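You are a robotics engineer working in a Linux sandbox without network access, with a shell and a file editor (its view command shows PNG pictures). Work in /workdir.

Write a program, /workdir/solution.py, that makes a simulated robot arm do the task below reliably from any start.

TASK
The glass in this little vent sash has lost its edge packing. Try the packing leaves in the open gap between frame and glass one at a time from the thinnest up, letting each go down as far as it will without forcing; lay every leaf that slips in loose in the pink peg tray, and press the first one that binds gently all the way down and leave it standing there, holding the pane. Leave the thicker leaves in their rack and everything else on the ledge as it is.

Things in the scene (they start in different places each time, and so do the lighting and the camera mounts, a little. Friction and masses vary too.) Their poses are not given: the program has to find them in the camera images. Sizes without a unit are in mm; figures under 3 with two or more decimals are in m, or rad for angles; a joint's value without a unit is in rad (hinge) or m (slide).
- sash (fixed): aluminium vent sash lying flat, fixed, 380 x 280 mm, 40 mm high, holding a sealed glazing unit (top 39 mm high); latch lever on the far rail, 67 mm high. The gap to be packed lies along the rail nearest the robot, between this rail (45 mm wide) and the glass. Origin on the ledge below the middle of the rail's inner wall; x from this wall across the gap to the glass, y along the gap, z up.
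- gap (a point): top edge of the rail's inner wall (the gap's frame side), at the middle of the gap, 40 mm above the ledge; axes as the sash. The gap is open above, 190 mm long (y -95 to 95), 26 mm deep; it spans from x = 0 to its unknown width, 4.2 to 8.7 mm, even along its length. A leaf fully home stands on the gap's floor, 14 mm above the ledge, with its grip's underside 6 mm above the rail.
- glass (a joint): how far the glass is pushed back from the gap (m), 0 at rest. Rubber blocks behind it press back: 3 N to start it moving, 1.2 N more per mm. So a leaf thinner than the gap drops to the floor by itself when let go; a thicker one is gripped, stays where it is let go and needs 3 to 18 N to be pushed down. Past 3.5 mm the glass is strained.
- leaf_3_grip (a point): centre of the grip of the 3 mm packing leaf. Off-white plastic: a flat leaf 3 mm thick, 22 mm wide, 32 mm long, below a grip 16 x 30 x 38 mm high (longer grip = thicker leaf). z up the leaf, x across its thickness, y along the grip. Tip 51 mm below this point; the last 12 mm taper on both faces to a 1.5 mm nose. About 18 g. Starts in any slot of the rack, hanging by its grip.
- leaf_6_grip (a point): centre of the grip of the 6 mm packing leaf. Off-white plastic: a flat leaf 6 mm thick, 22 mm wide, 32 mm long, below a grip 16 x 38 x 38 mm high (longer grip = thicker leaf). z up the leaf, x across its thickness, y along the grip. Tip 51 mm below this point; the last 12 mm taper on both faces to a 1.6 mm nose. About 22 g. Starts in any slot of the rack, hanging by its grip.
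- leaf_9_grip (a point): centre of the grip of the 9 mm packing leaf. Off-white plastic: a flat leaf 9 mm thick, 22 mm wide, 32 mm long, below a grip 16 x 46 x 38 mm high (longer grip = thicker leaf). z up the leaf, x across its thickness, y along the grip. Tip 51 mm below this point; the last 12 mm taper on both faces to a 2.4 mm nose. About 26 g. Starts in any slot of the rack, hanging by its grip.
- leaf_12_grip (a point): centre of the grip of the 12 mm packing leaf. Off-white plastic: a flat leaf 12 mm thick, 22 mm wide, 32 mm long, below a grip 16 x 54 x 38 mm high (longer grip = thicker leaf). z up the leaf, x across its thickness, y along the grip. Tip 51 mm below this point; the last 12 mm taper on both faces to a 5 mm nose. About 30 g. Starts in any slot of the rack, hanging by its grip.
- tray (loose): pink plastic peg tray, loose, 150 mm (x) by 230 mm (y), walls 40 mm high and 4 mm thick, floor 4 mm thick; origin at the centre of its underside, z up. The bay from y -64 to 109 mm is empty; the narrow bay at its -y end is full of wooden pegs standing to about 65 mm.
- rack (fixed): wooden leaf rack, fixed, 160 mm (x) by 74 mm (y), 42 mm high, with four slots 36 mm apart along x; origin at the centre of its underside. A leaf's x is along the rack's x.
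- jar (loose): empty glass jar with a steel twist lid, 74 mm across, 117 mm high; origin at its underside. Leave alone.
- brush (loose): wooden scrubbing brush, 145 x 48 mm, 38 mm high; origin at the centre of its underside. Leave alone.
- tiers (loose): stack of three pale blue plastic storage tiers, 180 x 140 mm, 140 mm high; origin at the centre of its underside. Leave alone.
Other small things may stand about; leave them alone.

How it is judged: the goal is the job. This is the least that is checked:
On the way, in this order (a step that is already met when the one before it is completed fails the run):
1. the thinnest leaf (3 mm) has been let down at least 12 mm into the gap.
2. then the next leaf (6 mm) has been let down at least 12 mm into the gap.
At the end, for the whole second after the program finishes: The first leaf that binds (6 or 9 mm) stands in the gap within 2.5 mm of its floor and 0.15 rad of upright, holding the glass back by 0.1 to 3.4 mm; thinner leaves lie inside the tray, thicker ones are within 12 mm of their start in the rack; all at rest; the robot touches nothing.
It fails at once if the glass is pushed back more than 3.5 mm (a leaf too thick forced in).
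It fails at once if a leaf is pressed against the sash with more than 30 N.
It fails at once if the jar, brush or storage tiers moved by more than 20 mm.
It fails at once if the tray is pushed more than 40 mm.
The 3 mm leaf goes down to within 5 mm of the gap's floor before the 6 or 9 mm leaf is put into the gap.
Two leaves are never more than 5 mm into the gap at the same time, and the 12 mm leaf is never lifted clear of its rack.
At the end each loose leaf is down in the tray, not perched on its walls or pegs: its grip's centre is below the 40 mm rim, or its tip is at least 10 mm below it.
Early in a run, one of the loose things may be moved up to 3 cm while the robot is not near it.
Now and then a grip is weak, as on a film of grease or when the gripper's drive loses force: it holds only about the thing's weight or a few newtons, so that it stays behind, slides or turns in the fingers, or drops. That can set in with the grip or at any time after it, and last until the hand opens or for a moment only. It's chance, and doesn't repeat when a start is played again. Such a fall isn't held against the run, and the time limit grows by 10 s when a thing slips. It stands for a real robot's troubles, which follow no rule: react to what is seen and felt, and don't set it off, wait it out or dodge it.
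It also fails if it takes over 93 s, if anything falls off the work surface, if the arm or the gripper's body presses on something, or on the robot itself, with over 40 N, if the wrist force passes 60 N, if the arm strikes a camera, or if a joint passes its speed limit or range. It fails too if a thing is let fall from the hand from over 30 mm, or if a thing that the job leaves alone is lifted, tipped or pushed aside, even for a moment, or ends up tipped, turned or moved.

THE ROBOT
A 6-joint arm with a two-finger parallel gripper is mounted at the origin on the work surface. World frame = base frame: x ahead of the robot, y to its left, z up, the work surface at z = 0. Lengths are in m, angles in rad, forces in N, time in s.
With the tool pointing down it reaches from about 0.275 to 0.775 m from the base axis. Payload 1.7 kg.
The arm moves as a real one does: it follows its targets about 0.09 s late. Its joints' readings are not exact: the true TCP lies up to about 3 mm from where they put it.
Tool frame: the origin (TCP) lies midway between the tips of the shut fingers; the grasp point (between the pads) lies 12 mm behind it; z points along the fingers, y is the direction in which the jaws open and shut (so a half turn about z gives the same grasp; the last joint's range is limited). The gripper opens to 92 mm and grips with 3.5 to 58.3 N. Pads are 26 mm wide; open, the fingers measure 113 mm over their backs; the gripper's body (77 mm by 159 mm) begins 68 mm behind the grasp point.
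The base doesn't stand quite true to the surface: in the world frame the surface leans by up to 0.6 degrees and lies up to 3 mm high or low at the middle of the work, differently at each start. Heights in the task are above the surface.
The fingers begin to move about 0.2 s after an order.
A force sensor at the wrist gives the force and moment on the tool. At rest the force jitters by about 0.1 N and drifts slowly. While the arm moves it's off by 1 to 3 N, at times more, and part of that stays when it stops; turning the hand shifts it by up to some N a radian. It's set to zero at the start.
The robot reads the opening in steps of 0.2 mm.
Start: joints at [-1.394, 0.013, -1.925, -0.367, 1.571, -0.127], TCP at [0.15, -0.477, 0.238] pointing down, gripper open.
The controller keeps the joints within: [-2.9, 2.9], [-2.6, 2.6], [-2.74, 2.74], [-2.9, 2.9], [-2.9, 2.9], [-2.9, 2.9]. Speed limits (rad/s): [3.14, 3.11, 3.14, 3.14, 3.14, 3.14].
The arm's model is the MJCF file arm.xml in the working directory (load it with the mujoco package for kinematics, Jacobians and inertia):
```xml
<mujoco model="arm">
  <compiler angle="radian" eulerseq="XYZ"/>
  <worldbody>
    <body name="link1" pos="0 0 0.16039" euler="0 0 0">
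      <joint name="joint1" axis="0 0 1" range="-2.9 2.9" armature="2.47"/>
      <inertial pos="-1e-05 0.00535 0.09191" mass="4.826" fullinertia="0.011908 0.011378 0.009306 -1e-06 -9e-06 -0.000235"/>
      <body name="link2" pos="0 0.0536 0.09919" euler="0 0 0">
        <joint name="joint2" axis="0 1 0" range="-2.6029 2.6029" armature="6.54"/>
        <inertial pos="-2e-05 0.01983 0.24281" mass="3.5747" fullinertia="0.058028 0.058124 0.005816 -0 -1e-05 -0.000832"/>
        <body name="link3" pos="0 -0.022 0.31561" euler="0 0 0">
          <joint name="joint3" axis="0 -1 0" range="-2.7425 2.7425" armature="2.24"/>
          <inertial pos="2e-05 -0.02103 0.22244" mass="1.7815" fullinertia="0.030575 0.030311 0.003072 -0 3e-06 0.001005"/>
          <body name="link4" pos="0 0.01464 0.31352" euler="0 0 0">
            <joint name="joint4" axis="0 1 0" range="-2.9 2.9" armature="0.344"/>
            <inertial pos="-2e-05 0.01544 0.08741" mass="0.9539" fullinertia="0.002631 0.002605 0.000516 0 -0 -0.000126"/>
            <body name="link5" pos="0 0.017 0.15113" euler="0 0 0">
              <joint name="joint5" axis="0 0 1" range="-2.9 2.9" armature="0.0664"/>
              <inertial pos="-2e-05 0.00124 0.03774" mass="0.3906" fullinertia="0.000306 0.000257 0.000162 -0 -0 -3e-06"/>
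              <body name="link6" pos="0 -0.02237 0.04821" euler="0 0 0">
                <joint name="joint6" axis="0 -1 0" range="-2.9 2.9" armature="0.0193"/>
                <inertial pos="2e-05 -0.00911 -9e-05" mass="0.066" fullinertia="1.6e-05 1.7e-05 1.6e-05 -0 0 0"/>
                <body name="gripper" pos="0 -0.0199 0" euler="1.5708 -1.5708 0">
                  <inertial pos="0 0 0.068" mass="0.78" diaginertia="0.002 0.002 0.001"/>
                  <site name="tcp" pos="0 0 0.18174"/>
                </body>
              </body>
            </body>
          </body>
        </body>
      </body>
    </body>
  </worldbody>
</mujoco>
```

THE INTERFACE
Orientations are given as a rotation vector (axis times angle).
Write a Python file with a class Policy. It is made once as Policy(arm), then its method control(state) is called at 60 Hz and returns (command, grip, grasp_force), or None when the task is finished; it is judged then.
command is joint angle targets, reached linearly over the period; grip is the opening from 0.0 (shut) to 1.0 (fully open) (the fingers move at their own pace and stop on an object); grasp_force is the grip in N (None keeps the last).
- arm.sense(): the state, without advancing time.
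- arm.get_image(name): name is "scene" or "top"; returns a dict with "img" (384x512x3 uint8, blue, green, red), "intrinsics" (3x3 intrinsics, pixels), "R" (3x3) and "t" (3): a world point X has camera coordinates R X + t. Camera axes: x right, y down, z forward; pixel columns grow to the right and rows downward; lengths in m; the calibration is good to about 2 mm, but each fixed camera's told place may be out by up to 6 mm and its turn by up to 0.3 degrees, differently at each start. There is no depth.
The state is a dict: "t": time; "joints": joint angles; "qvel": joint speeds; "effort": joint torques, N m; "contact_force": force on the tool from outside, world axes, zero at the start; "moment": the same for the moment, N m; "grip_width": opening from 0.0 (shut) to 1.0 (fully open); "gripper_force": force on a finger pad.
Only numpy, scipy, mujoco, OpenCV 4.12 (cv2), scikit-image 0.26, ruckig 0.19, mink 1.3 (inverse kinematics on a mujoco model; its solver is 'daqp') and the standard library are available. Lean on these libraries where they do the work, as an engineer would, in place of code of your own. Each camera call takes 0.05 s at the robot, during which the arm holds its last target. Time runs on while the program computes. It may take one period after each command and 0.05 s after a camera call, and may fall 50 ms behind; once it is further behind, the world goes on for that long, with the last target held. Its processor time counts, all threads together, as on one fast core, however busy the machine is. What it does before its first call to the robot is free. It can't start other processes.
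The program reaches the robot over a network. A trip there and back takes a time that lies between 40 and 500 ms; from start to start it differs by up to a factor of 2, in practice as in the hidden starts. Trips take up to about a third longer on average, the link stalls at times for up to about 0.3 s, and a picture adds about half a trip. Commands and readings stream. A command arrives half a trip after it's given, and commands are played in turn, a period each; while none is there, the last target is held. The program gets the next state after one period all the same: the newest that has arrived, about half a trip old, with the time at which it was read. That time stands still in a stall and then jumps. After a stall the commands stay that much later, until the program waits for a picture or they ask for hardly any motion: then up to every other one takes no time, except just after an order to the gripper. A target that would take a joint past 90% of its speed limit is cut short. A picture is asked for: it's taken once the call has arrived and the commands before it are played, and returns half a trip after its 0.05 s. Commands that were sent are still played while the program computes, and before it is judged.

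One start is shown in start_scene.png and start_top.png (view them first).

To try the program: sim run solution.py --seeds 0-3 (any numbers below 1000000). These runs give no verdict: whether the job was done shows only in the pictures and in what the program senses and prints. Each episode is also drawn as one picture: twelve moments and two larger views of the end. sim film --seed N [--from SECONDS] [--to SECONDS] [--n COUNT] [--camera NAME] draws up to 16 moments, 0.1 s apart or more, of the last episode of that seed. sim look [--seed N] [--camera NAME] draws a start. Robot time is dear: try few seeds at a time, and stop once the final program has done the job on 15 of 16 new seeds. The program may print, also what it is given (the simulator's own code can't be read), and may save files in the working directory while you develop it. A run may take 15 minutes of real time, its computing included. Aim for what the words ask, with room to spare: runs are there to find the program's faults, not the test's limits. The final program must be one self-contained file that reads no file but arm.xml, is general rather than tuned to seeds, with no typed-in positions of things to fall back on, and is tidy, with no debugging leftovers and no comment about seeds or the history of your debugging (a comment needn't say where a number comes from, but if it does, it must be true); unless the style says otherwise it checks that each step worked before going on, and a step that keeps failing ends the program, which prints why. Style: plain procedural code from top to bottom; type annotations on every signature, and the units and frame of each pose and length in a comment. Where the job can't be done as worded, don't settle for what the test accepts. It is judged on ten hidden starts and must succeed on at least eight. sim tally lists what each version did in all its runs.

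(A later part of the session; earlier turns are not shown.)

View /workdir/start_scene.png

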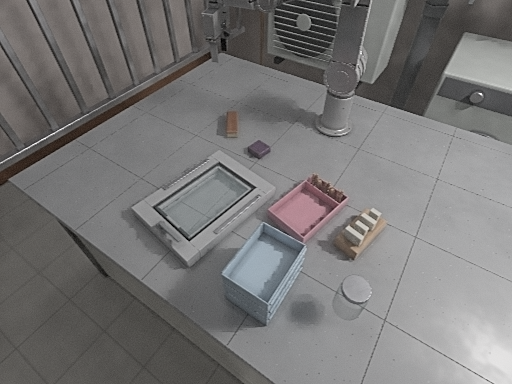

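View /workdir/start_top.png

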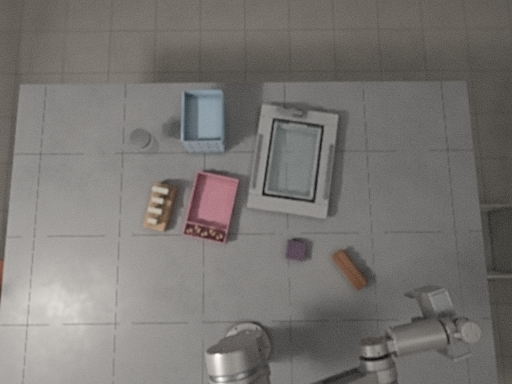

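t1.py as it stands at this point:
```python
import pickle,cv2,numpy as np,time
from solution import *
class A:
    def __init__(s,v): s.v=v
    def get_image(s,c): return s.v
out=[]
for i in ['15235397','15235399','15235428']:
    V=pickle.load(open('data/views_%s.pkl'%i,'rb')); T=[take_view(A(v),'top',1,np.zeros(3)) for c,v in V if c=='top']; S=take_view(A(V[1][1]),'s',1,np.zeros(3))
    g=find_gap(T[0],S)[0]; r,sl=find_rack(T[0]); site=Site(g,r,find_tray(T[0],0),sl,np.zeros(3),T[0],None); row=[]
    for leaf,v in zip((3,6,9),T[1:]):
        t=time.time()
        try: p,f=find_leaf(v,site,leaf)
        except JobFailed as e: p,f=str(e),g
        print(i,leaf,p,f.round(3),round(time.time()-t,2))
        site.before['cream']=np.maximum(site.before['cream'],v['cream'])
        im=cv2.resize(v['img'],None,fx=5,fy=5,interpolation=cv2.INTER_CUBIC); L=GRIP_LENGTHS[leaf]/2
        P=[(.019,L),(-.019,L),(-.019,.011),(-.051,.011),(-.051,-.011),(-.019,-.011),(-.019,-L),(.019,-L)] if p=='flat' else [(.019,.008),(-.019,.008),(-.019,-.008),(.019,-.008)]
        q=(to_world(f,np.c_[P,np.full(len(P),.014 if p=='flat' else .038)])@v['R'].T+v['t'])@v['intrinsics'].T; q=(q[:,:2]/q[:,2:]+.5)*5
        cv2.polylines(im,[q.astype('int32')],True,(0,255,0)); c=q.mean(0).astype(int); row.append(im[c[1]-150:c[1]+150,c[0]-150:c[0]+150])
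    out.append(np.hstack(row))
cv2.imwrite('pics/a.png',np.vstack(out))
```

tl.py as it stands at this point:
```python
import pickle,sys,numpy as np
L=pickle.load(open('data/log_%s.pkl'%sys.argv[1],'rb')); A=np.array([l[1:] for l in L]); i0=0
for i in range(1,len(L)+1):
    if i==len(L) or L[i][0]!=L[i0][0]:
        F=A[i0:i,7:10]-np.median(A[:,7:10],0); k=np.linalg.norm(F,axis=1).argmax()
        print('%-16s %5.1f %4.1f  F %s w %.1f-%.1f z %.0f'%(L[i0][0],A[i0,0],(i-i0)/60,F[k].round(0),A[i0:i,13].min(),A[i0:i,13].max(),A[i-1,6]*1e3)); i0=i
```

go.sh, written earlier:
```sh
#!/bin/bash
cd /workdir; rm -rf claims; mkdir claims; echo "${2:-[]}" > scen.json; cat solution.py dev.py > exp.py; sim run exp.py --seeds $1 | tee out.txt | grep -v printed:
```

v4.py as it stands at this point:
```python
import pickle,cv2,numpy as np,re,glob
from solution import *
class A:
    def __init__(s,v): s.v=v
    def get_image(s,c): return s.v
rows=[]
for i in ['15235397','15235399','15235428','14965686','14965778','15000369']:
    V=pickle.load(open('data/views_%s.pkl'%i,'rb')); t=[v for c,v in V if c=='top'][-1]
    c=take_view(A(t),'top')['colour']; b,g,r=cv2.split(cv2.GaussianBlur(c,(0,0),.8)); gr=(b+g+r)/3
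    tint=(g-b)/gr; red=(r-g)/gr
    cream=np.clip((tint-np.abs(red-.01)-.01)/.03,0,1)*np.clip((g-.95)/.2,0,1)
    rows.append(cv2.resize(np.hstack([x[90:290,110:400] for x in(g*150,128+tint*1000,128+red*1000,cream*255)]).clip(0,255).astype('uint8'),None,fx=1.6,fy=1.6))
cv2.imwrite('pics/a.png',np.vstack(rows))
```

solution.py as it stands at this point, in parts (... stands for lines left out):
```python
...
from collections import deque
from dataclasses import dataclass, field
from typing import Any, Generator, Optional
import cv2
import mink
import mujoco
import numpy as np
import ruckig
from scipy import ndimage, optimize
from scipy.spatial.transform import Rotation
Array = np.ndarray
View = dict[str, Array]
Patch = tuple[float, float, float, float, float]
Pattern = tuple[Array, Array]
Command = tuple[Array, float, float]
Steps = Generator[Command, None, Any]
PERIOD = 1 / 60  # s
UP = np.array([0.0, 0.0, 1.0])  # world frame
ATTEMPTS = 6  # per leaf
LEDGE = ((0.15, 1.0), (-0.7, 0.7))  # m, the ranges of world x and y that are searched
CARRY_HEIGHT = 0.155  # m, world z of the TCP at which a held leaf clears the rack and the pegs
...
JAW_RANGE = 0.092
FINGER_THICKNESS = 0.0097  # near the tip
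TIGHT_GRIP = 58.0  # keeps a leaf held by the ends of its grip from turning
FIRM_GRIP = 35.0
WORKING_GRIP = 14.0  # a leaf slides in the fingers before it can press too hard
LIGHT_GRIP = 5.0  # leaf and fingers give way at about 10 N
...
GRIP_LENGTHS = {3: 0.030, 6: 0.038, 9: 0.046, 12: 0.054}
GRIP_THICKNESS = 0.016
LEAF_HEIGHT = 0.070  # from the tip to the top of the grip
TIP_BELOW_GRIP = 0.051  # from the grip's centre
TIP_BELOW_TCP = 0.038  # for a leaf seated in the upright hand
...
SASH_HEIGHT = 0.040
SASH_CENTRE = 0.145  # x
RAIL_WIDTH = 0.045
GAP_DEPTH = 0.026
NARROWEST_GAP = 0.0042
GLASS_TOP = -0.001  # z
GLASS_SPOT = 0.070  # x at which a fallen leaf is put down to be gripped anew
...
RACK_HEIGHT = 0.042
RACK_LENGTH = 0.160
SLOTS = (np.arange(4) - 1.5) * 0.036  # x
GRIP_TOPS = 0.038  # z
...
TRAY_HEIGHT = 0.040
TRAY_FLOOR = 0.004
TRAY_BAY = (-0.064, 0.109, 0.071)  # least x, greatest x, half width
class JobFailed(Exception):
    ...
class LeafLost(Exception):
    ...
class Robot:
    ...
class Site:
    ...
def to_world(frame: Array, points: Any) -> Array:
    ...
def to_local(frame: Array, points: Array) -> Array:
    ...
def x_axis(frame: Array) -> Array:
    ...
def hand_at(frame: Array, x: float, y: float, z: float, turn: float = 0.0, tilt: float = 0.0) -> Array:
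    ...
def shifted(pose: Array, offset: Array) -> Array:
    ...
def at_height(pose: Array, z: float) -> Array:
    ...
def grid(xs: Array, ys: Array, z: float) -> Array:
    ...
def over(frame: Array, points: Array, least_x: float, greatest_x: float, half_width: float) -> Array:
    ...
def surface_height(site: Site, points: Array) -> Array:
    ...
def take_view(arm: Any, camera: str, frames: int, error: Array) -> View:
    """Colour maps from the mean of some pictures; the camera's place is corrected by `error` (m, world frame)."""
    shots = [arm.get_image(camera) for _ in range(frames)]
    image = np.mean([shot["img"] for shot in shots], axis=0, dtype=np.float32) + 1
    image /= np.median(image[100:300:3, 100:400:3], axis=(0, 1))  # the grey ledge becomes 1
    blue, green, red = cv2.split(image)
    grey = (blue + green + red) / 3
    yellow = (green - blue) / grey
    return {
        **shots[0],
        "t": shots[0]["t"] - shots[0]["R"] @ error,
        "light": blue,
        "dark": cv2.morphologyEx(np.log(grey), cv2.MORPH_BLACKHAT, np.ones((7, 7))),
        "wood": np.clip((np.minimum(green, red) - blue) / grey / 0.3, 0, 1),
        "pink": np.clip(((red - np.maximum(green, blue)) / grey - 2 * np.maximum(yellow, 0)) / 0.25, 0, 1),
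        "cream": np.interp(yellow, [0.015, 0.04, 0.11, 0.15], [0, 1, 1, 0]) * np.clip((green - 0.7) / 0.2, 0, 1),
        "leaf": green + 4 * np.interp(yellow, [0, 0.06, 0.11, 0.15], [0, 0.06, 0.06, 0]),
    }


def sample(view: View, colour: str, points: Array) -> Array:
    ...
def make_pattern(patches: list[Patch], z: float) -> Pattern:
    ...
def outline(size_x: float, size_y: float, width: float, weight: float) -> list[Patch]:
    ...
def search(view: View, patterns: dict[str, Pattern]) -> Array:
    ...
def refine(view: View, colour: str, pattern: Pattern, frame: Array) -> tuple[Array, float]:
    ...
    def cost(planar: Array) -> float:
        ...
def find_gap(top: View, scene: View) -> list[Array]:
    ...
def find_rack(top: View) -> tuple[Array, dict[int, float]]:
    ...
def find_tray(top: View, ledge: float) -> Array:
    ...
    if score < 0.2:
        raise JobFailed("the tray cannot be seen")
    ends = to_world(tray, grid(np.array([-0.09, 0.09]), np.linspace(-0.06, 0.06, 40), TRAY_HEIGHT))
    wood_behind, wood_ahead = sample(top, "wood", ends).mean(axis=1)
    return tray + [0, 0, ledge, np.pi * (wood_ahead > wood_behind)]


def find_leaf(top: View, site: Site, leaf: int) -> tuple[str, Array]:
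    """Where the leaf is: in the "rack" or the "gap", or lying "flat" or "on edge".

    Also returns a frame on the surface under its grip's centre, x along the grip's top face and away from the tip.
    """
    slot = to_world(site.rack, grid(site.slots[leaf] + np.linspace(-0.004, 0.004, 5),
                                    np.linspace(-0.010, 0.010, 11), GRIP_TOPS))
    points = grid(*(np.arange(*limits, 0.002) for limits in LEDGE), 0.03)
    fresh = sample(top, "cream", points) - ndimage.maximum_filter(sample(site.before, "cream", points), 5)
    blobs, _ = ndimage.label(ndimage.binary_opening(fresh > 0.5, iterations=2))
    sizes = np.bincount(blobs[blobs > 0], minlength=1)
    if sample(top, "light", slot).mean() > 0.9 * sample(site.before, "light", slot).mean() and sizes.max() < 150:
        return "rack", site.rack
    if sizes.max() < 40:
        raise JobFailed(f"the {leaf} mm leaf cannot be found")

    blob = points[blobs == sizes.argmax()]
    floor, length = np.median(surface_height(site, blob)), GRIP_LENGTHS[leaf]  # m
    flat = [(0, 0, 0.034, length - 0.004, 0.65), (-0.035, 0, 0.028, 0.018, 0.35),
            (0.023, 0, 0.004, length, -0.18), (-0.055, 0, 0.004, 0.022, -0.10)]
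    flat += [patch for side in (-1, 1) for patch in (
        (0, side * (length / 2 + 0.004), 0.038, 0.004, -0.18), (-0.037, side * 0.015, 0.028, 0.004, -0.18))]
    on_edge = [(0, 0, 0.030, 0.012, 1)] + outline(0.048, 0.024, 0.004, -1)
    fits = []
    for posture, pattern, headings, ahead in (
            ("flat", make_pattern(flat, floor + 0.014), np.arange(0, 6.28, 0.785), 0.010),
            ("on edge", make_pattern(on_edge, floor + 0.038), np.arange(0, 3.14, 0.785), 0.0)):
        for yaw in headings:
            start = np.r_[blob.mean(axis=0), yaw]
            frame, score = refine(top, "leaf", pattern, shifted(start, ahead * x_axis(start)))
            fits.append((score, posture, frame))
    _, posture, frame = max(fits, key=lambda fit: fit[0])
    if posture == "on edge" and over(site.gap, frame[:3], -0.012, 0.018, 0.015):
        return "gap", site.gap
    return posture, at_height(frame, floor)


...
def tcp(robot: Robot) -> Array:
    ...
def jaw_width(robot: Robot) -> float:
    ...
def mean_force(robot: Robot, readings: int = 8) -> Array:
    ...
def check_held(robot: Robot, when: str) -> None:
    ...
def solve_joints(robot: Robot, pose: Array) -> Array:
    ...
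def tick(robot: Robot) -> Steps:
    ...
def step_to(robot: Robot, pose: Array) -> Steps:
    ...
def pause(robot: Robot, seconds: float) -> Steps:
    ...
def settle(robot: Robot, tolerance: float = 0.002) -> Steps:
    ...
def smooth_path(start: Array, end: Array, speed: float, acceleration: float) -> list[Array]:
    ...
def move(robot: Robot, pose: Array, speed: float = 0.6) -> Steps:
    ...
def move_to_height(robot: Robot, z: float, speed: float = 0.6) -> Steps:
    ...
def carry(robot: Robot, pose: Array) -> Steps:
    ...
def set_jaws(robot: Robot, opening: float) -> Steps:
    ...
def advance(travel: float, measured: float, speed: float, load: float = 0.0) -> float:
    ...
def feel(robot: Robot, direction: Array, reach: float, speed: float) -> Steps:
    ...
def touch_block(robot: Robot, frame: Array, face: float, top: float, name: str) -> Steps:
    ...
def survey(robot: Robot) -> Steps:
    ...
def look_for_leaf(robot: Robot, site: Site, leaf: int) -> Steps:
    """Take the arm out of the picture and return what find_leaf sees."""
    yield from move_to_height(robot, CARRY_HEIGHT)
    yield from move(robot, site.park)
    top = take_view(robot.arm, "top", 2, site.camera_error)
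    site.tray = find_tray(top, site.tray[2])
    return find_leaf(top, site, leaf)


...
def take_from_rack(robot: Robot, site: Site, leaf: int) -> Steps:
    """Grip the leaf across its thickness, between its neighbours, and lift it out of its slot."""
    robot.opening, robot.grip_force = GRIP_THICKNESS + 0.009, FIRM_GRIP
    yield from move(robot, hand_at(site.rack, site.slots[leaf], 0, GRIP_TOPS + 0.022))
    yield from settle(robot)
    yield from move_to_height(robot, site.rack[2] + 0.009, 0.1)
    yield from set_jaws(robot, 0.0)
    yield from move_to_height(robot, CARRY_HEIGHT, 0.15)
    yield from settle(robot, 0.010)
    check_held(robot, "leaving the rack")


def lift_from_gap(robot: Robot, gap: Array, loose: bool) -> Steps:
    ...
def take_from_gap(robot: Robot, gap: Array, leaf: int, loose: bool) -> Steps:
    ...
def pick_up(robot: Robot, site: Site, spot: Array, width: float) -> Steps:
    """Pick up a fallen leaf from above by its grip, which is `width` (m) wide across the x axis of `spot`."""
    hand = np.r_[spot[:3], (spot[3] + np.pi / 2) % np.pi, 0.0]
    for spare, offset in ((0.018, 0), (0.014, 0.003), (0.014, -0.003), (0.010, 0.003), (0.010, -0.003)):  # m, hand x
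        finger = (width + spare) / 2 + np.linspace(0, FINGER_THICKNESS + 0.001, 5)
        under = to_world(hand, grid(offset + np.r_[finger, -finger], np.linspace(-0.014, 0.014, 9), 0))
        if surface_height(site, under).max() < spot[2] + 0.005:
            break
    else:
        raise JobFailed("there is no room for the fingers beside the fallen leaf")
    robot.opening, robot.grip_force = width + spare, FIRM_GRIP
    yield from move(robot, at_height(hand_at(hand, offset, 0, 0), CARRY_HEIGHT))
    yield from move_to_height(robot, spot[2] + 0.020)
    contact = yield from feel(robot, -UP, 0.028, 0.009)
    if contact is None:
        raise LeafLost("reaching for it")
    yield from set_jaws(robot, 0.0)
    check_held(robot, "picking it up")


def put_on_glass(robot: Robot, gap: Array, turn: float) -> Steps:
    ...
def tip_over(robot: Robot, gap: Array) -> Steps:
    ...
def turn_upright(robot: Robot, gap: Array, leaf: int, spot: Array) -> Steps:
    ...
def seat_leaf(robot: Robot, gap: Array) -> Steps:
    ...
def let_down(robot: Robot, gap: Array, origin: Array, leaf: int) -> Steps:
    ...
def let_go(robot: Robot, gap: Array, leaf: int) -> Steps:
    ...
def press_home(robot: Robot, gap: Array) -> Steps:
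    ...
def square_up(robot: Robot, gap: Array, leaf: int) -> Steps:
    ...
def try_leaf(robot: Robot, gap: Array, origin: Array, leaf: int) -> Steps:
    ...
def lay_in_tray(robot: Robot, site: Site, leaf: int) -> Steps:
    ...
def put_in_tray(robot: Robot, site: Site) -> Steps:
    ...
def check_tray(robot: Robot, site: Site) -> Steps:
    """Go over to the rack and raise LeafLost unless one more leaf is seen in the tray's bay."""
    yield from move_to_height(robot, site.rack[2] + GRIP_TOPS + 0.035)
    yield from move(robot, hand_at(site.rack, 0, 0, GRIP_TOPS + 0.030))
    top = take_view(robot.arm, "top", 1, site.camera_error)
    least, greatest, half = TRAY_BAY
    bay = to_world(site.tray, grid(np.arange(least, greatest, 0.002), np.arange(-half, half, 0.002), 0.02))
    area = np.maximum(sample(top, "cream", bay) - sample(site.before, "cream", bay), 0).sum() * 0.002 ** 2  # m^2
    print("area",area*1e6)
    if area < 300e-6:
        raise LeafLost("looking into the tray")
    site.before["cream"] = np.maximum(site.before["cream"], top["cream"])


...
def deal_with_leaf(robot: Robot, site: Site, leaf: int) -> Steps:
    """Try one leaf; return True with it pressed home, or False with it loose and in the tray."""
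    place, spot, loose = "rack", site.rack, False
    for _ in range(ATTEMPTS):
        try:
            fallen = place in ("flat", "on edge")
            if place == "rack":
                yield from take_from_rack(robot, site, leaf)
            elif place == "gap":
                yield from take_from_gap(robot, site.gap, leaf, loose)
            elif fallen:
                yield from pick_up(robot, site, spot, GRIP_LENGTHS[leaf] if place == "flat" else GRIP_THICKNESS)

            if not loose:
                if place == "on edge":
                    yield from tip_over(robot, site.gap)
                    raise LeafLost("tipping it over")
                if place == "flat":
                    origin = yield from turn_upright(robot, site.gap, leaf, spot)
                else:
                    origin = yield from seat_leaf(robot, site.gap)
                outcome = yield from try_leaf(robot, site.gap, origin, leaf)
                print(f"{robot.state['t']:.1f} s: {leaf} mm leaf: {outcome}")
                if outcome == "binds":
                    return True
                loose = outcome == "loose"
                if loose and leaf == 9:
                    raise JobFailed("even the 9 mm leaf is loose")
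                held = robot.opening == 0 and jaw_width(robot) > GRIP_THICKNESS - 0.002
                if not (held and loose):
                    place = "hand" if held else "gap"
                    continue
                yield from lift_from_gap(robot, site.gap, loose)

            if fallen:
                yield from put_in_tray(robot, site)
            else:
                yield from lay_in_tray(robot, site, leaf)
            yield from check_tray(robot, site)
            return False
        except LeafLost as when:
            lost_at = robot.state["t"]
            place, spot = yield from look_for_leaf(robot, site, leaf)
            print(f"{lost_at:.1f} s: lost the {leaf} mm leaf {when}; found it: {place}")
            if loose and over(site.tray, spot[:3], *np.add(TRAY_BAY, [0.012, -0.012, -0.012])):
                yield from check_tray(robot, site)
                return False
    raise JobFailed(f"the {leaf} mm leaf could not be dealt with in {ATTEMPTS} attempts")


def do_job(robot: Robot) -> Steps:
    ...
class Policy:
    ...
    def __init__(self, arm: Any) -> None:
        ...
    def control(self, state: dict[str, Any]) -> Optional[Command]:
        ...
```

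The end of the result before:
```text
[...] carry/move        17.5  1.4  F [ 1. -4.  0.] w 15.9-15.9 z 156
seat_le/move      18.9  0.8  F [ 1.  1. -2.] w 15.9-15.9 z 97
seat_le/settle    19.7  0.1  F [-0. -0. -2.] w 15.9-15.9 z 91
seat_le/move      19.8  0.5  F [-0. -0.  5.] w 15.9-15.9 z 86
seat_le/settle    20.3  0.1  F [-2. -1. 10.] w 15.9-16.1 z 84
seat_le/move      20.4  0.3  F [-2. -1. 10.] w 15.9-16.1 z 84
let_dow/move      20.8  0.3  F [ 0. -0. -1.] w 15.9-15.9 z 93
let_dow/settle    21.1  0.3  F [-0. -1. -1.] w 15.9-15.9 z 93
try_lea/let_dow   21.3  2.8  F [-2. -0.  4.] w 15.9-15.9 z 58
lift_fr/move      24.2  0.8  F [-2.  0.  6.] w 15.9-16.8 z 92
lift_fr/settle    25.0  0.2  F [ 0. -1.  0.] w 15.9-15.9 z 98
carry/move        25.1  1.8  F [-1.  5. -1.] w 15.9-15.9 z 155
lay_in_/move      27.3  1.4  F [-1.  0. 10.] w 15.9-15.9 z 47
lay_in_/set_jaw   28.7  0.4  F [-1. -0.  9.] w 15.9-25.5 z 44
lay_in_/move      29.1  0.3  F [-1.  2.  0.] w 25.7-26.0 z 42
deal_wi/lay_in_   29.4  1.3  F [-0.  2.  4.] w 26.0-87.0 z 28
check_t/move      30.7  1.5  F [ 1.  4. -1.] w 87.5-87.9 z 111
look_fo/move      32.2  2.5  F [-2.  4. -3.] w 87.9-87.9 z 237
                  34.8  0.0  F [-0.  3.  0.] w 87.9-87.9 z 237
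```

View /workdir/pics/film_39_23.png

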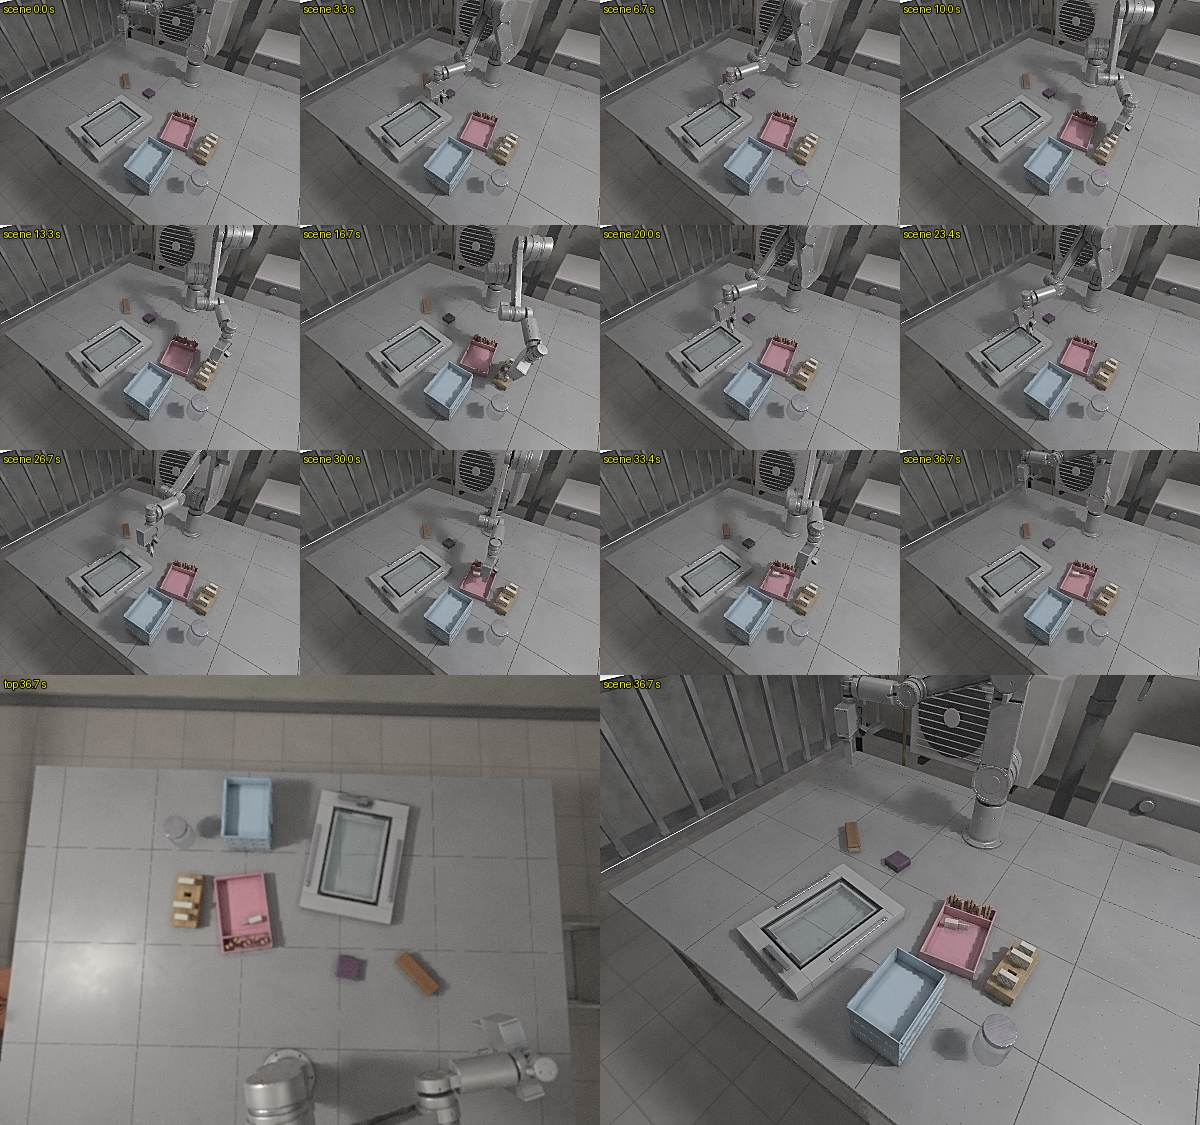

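```bash
cd /workdir; python3 - <<'E'
s=open('solution.py').read()
def R(a,b):
    global s
    assert s.count(a)==1,a
    s=s.replace(a,b)
R('''    yellow = (green - blue) / grey
''','''    yellow = (green - blue) / grey
    pink = np.clip(((red - np.maximum(green, blue)) / grey - 2 * np.maximum(yellow, 0)) / 0.25, 0, 1)
    # A leaf is faintly yellow, but the tray's colour bleeds over that: there it shows as a hole in the pink.
    amid_pink = cv2.morphologyEx(pink, cv2.MORPH_BLACKHAT, np.ones((15, 15)))
    tinted = np.maximum(np.interp(yellow, [0.015, 0.04], [0, 1]), amid_pink) * np.interp(yellow, [0.11, 0.15], [1, 0])
''')
R('''        "pink": np.clip(((red - np.maximum(green, blue)) / grey - 2 * np.maximum(yellow, 0)) / 0.25, 0, 1),
        "cream": np.interp(yellow, [0.015, 0.04, 0.11, 0.15], [0, 1, 1, 0]) * np.clip((green - 0.7) / 0.2, 0, 1),
''','''        "pink": pink,
        "cream": tinted * np.interp(green, [0.7, 0.9], [0, 1]),
''')
R('''GRIP_TOPS + 0.022))
    yield from settle(robot)
''','''GRIP_TOPS + 0.022))
    yield from set_jaws(robot, robot.opening)
    yield from settle(robot)
''')
R('''    yield from move(robot, hand_at(site.rack, 0, 0, GRIP_TOPS + 0.030))''','''    robot.opening = GRIP_THICKNESS + 0.009
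    yield from move(robot, hand_at(site.rack, 0, 0, GRIP_TOPS + 0.030))''')
R("yield from move(robot, site.park)","yield from move(robot, site.park, 0.5)")
R('''spot[2] + 0.020)
    contact = yield from feel(robot, -UP, 0.028, 0.009)''','''spot[2] + 0.012)
    contact = yield from feel(robot, -UP, 0.020, 0.008)''')
open('solution.py','w').write(s)
E
cat > v4.py <<'E'
import pickle,cv2,numpy as np
from solution import *
class A:
    def __init__(s,v): s.v=v
    def get_image(s,c): return s.v
rows=[]
for i in ['67738375','40523583','85787586','91976615','15235428']:
    V=pickle.load(open('data/views_%s.pkl'%i,'rb')); T=[v for c,v in V if c=='top']
    rows.append(np.hstack([x[90:290,110:400] for t in (T[0],T[-2],T[-1]) for x in (t['img'],np.dstack([take_view(A(t),'top',1,np.zeros(3))['cream']*255]*3))]))
cv2.imwrite('pics/a.png',np.vstack(rows).astype('uint8'))
E
python3 v4.py
```

View /workdir/pics/a.png

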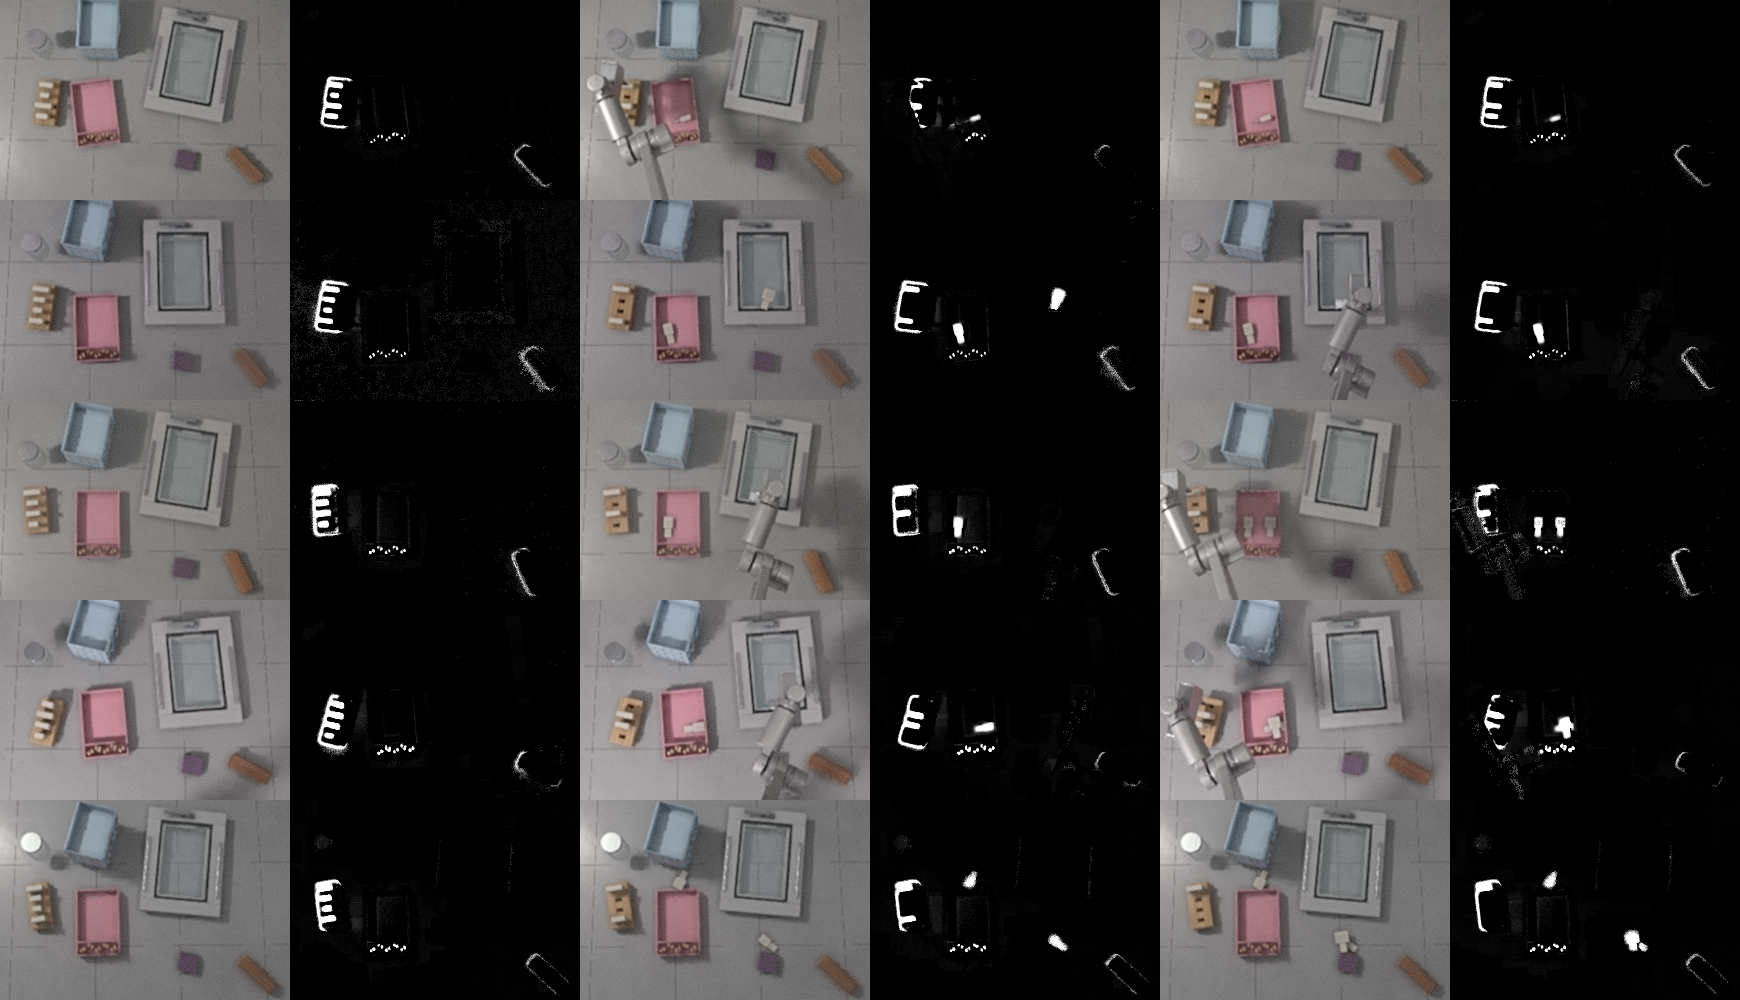

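```bash
cd /workdir; python3 - <<'E'
s=open('solution.py').read()
def R(a,b):
    global s
    assert s.count(a)==1,a
    s=s.replace(a,b)
R("    yellow = (green - blue) / grey\n","    yellow = cv2.GaussianBlur((green - blue) / grey, (3, 3), 0)\n")
R('''def find_leaf(top''','''def newly_cream(top: View, site: Site, points: Array) -> Array:
    """Which points of a 2 mm grid (m, world frame) show a leaf's colour now and did not before."""
    fresh = sample(top, "cream", points) - ndimage.maximum_filter(sample(site.before, "cream", points), 5)
    return ndimage.binary_opening(fresh > 0.4, iterations=2)


def find_leaf(top''')
R('''    fresh = sample(top, "cream", points) - ndimage.maximum_filter(sample(site.before, "cream", points), 5)
    blobs, _ = ndimage.label(ndimage.binary_opening(fresh > 0.5, iterations=2))
    sizes = np.bincount(blobs[blobs > 0], minlength=1)
''','''    blobs, _ = ndimage.label(newly_cream(top, site, points))
    sizes = np.bincount(blobs[blobs > 0], minlength=1)  # grid points
''')
R('''    if posture == "on edge" and over(site.gap, frame[:3], -0.012, 0.018, 0.015):
        return "gap", site.gap
''','''    if posture == "on edge" and over(site.gap, frame[:3], -0.012, 0.018, 0.030):
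        return "gap", np.r_[to_world(site.gap, to_local(site.gap, frame[:3]) * [0, 1, 0]), site.gap[3]]
''')
R('''    Also returns a frame on the surface under its grip's centre, x along the grip's top face and away from the tip.''',
'''    Also returns a frame: the rack's, the gap's moved along to the leaf, or one on the surface
    under the centre of a fallen leaf's grip, with x along the leaf and away from its tip.''')
R("take_from_gap(robot, site.gap, leaf, loose)","take_from_gap(robot, spot, leaf, loose)")
R('''place = "hand" if held else "gap"''','''place, spot = "hand" if held else "gap", site.gap''')
R('''"""Go over to the rack and raise''','''"""Go just past the rack, out of the tray's picture, and raise''')
R("hand_at(site.rack, 0, 0, GRIP_TOPS + 0.030))","hand_at(site.rack, 0, 0.080, GRIP_TOPS + 0.035))")
R("np.arange(least, greatest, 0.002)","np.arange(least + 0.010, greatest, 0.002)")
R('''    area = np.maximum(sample(top, "cream", bay) - sample(site.before, "cream", bay), 0).sum() * 0.002 ** 2  # m^2
    print("area",area*1e6)
    if area < 300e-6:''','''    print("area",newly_cream(top, site, bay).sum())
    if newly_cream(top, site, bay).sum() < 30:''')
open('solution.py','w').write(s)
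E
python3 t1.py; python3 tl.py 91976615 | awk '{print}' | grep -E '\[ *-?[2-9][0-9]\.| -?[2-9][0-9]\. | -?[2-9][0-9]\.\]'; ./go.sh 24-27 '[{"turn":0.3,"leaves":[6,9]},{"leaf":6,"in":["let_down"],"tick":110,"len":400,"open":0.0005},{"leaf":3,"in":["seat_leaf","carry"],"tick":8},{"leaf":3,"in":["lay_in_tray","carry"],"tick":48}]'
```

```text
15235397 3 flat [ 0.531 -0.189  0.04   0.001] 0.23
15235397 6 flat [ 0.52  -0.25   0.04   5.172] 0.25
15235397 9 on edge [ 0.461 -0.247  0.04   1.699] 0.25
15235399 3 flat [ 0.512 -0.138  0.04   4.694] 0.24
15235399 6 rack [0.525 0.341 0.042 0.029] 0.08
15235399 9 rack [0.525 0.341 0.042 0.029] 0.08
15235428 3 flat [ 0.401 -0.162  0.     0.862] 0.24
15235428 6 flat [0.609 0.141 0.    2.675] 0.24
15235428 9 flat [ 0.413 -0.153  0.     0.129] 0.26
touch_b/move       8.1  2.8  F [-20.  11.  27.] w 0.4-27.9 z 33
touch_b/move      15.2  0.6  F [-15. -11.  23.] w 0.4-0.4 z 94
seed 24: ran (96.5 s, 1.3 s of it while the program computed)
  peaks (forces smoothed over 0.04 s; joint_speed as a share of its limit): {'wrist_N': 19.7, 'joint_speed': 0.66}
    log 24306017 {'turn': 0.3, 'leaves': [6, 9]}
    23.9 s: 3 mm leaf: loose
    area 456
    42.4 s: 6 mm leaf: loose
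    area 81
    70.1 s: pressed to 4.7 mm over the floor against 12.7 N
    79.6 s: pressed to 1.2 mm over the floor against 0.1 N
    79.6 s: 9 mm leaf: unclear
    94.6 s: pressed to 0.1 mm over the floor against 5.5 N
    94.6 s: 9 mm leaf: binds
    done: the 9 mm leaf holds the pane
seed 25: ran (60.86 s, 0.93 s of it while the program computed)
  peaks (forces smoothed over 0.04 s; joint_speed as a share of its limit): {'wrist_N': 51.26, 'joint_speed': 0.67}
    log 61491684 {'leaf': 3, 'in': ['lay_in_tray', 'carry'], 'tick': 48}
    24.1 s: 3 mm leaf: loose
    INJECT 26.1167
    27.2 s: lost the 3 mm leaf on the way; found it: flat
    area 473
    59.0 s: pressed to -0.4 mm over the floor against 5.3 N
    59.0 s: 6 mm leaf: binds
    done: the 6 mm leaf holds the pane
seed 26: ran (82.85 s, 1.34 s of it while the program computed)
  peaks (forces smoothed over 0.04 s; joint_speed as a share of its limit): {'wrist_N': 20.89, 'joint_speed': 0.61}
    log 55695388 {'leaf': 6, 'in': ['let_down'], 'tick': 110, 'len': 400, 'open': 0.0005}
    25.3 s: 3 mm leaf: loose
    area 239
    INJECT 42.875
    46.4 s: 6 mm leaf: slipped
    57.2 s: 6 mm leaf: loose
    area 450
    72.1 s: the grip feels weak; gripping again
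    80.9 s: pressed to -0.1 mm over the floor against 5.1 N
    80.9 s: 9 mm leaf: binds
    done: the 9 mm leaf holds the pane
seed 27: stopped at 93.01 s: out of time (93.01 s, 1.62 s of it while the program computed)
  peaks (forces smoothed over 0.04 s; joint_speed as a share of its limit): {'wrist_N': 19.09, 'joint_speed': 0.73}
    log 85421952 {'leaf': 3, 'in': ['seat_leaf', 'carry'], 'tick': 8}
    INJECT 16.8917
    18.3 s: lost the 3 mm leaf on the way; found it: flat
    49.3 s: 3 mm leaf: loose
    area 519
    69.6 s: 6 mm leaf: loose
    area 553
    92.8 s: pressed to 0.1 mm over the floor against 3.4 N
    92.8 s: 9 mm leaf: binds
seed 24 drawn, picture: /workdir/pics/film_43_24.png
seed 25 drawn, picture: /workdir/pics/film_43_25.png
seed 26 drawn, picture: /workdir/pics/film_43_26.png
seed 27 drawn, picture: /workdir/pics/film_43_27.png
4 run
```

```bash
cd /workdir; python3 tl.py 61491684 | sed -n '26,56p'; echo; python3 tl.py 24306017 | tail -48
```

View /workdir/pics/film_43_25.png

```text
let_dow/settle    20.9  0.3  F [-1. -0. -0.] w 15.9-15.9 z 90
try_lea/let_dow   21.1  2.9  F [-2.  2.  5.] w 15.9-15.9 z 55
lift_fr/move      24.1  0.8  F [-3.  2.  8.] w 15.9-16.4 z 91
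lift_fr/settle    24.9  0.1  F [-1. -1.  0.] w 15.9-16.1 z 96
carry/move        25.0  1.9  F [ 1.  1. -4.] w 4.4-17.9 z 155
look_fo/move      27.2  1.8  F [-1.  4. -1.] w 0.4-2.6 z 237
pick_up/move      29.0  3.2  F [-1. -4. -1.] w 0.4-48.0 z 20
feel/settle       32.8  0.3  F [ 2. -1. -1.] w 48.0-48.0 z 15
pick_up/feel      33.1  1.8  F [-5.  1. 12.] w 48.0-48.0 z 2
pick_up/set_jaw   35.0  0.5  F [-31.   1.  48.] w 29.9-48.2 z 4
carry/move        35.4  3.3  F [ 3.  1. -2.] w 29.9-29.9 z 155
put_in_/move      38.7  1.1  F [ 1.  2. -1.] w 29.9-30.1 z 55
feel/settle       39.8  0.3  F [-1. -1. -1.] w 30.1-30.1 z 27
put_in_/feel      40.2  2.1  F [-0. -0.  3.] w 29.9-30.1 z 7
put_in_/set_jaw   42.3  0.5  F [-1. -0.  7.] w 30.1-37.5 z 8
check_t/move      42.7  1.8  F [ 1. -0. -4.] w 25.1-38.0 z 116
take_fr/move      44.5  0.6  F [-0. -1.  3.] w 25.1-25.1 z 104
take_fr/set_jaw   45.2  0.1  F [ 1. -1. -0.] w 25.1-25.1 z 103
take_fr/settle    45.3  0.1  F [ 1. -1. -0.] w 25.1-25.1 z 103
take_fr/move      45.4  0.7  F [ 2. -0.  1.] w 25.1-25.1 z 57
take_fr/set_jaw   46.1  0.4  F [-1.  0. -1.] w 15.9-25.1 z 51
take_fr/move      46.6  0.9  F [-0. -1. -2.] w 15.9-15.9 z 133
take_fr/settle    47.5  0.2  F [-1. -0.  1.] w 15.9-15.9 z 157
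carry/move        47.7  1.5  F [-0.  3.  1.] w 15.9-15.9 z 155
seat_le/move      49.2  0.8  F [1. 0. 2.] w 15.9-15.9 z 95
seat_le/settle    50.0  0.1  F [-0. -0. -2.] w 15.9-15.9 z 89
seat_le/move      50.2  0.5  F [-1.  1.  0.] w 15.9-15.9 z 83
seat_le/settle    50.7  0.1  F [-2.  0.  9.] w 15.9-16.1 z 81
seat_le/move      50.8  0.3  F [-2. -0.  9.] w 15.9-16.1 z 82
let_dow/move      51.1  0.3  F [-1.  1.  0.] w 15.9-15.9 z 90
let_dow/settle    51.4  0.3  F [ 0.  1. -1.] w 15.9-15.9 z 90

check_t/move      48.9  1.9  F [ 0. -5.  0.] w 25.1-87.9 z 119
tfr/move          50.8  0.8  F [-0.  3.  1.] w 25.1-25.1 z 107
tfr/settle        51.9  0.2  F [ 0.  1. -1.] w 25.1-25.1 z 107
tfr/move          52.1  0.7  F [ 2. -1. -2.] w 25.1-25.1 z 61
tfr/set_jaw       52.8  0.4  F [ 1.  1. -1.] w 15.9-25.1 z 56
tfr/move          53.2  0.9  F [-1.  2. -2.] w 15.9-15.9 z 151
carry/move        54.1  1.5  F [-1. -5. -0.] w 15.9-15.9 z 156
seat_le/move      55.6  0.8  F [-2. -1. -0.] w 15.9-15.9 z 93
seat_le/settle    56.4  0.1  F [-1. -1. -2.] w 15.9-15.9 z 87
seat_le/move      56.5  0.5  F [-1.  1.  9.] w 15.9-16.1 z 83
seat_le/settle    57.0  0.2  F [-1.  1.  9.] w 16.1-16.1 z 80
seat_le/move      57.2  0.3  F [-2.  0.  9.] w 15.9-16.1 z 80
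let_dow/move      57.6  0.3  F [-0.  1. -2.] w 15.9-15.9 z 90
let_dow/settle    57.9  0.2  F [ 0.  1. -1.] w 15.9-15.9 z 88
try_lea/let_dow   58.1  1.8  F [-2.  0.  5.] w 15.9-15.9 z 65
let_go/set_jaw    60.0  0.5  F [-5. -0.  3.] w 15.9-31.6 z 62
let_go/move       60.5  0.6  F [-1.  1. -1.] w 31.6-31.8 z 109
press_h/set_jaw   61.1  0.6  F [-0. -1.  2.] w 0.4-31.8 z 111
try_lea/press_h   61.6  8.0  F [-2.  2. 13.] w 0.4-0.4 z 89
press_h/move      69.7  0.4  F [-2.  2. 13.] w 0.4-0.4 z 101
square_/move      70.1  2.4  F [ 1. -5.  0.] w 0.4-92.1 z 73
square_/set_jaw   72.3  0.7  F [ 1. -6.  3.] w 46.5-92.1 z 61
let_go/set_jaw    73.2  0.6  F [ 2. -4.  1.] w 46.5-62.0 z 61
let_go/move       73.7  2.2  F [ 2. -5. -2.] w 62.2-62.4 z 111
press_h/set_jaw   76.0  0.7  F [-0. -1. -0.] w 0.4-62.4 z 111
try_lea/press_h   76.7  2.5  F [-1.  1.  4.] w 0.4-0.4 z 86
press_h/move      79.2  0.4  F [-0.  1.  7.] w 0.4-0.4 z 100
take_fr/set_jaw   79.6  0.6  F [ 2. -0.  1.] w 0.4-45.6 z 110
take_fr/move      80.2  1.1  F [ 0. -0. -1.] w 45.6-46.0 z 64
take_fr/set_jaw   81.2  0.5  F [ 1.  0. -1.] w 15.9-46.0 z 58
lift_fr/move      81.7  1.8  F [  8.  -0. -10.] w 15.9-16.4 z 91
lift_fr/settle    83.6  0.1  F [ 0. -0. -1.] w 15.9-15.9 z 93
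carry/move        83.8  0.9  F [-2.  0. -1.] w 15.9-15.9 z 152
seat_le/move      84.7  0.8  F [-0.  2. -1.] w 15.9-15.9 z 94
seat_le/settle    85.5  0.2  F [ 1. -1. -1.] w 15.9-15.9 z 88
seat_le/move      85.7  0.5  F [-2.  1. 10.] w 15.9-16.1 z 82
seat_le/settle    86.2  0.2  F [-2.  1. 10.] w 16.1-16.1 z 80
seat_le/move      86.4  0.3  F [-2.  0.  9.] w 15.9-16.1 z 80
let_dow/move      86.7  0.3  F [-0. -0. -2.] w 15.9-15.9 z 90
let_dow/settle    87.0  0.3  F [-0.  0. -1.] w 15.9-15.9 z 88
try_lea/let_dow   87.3  1.8  F [-3.  0.  6.] w 15.9-15.9 z 65
let_go/set_jaw    89.1  0.5  F [-5.  0.  3.] w 15.9-31.4 z 63
let_go/move       89.6  0.6  F [-1. -1. -2.] w 31.6-31.8 z 111
press_h/set_jaw   90.2  0.5  F [-0.  0. -1.] w 0.4-31.8 z 111
try_lea/press_h   90.7  3.4  F [-2.  1. 10.] w 0.4-0.4 z 85
press_h/move      94.2  0.4  F [-2.  2. 11.] w 0.4-0.4 z 101
do_job/move       94.6  0.5  F [ 2.  1. -1.] w 0.4-0.4 z 148
                  95.1  0.0  F [ 1. -2.  1.] w 0.4-0.4 z 152
```

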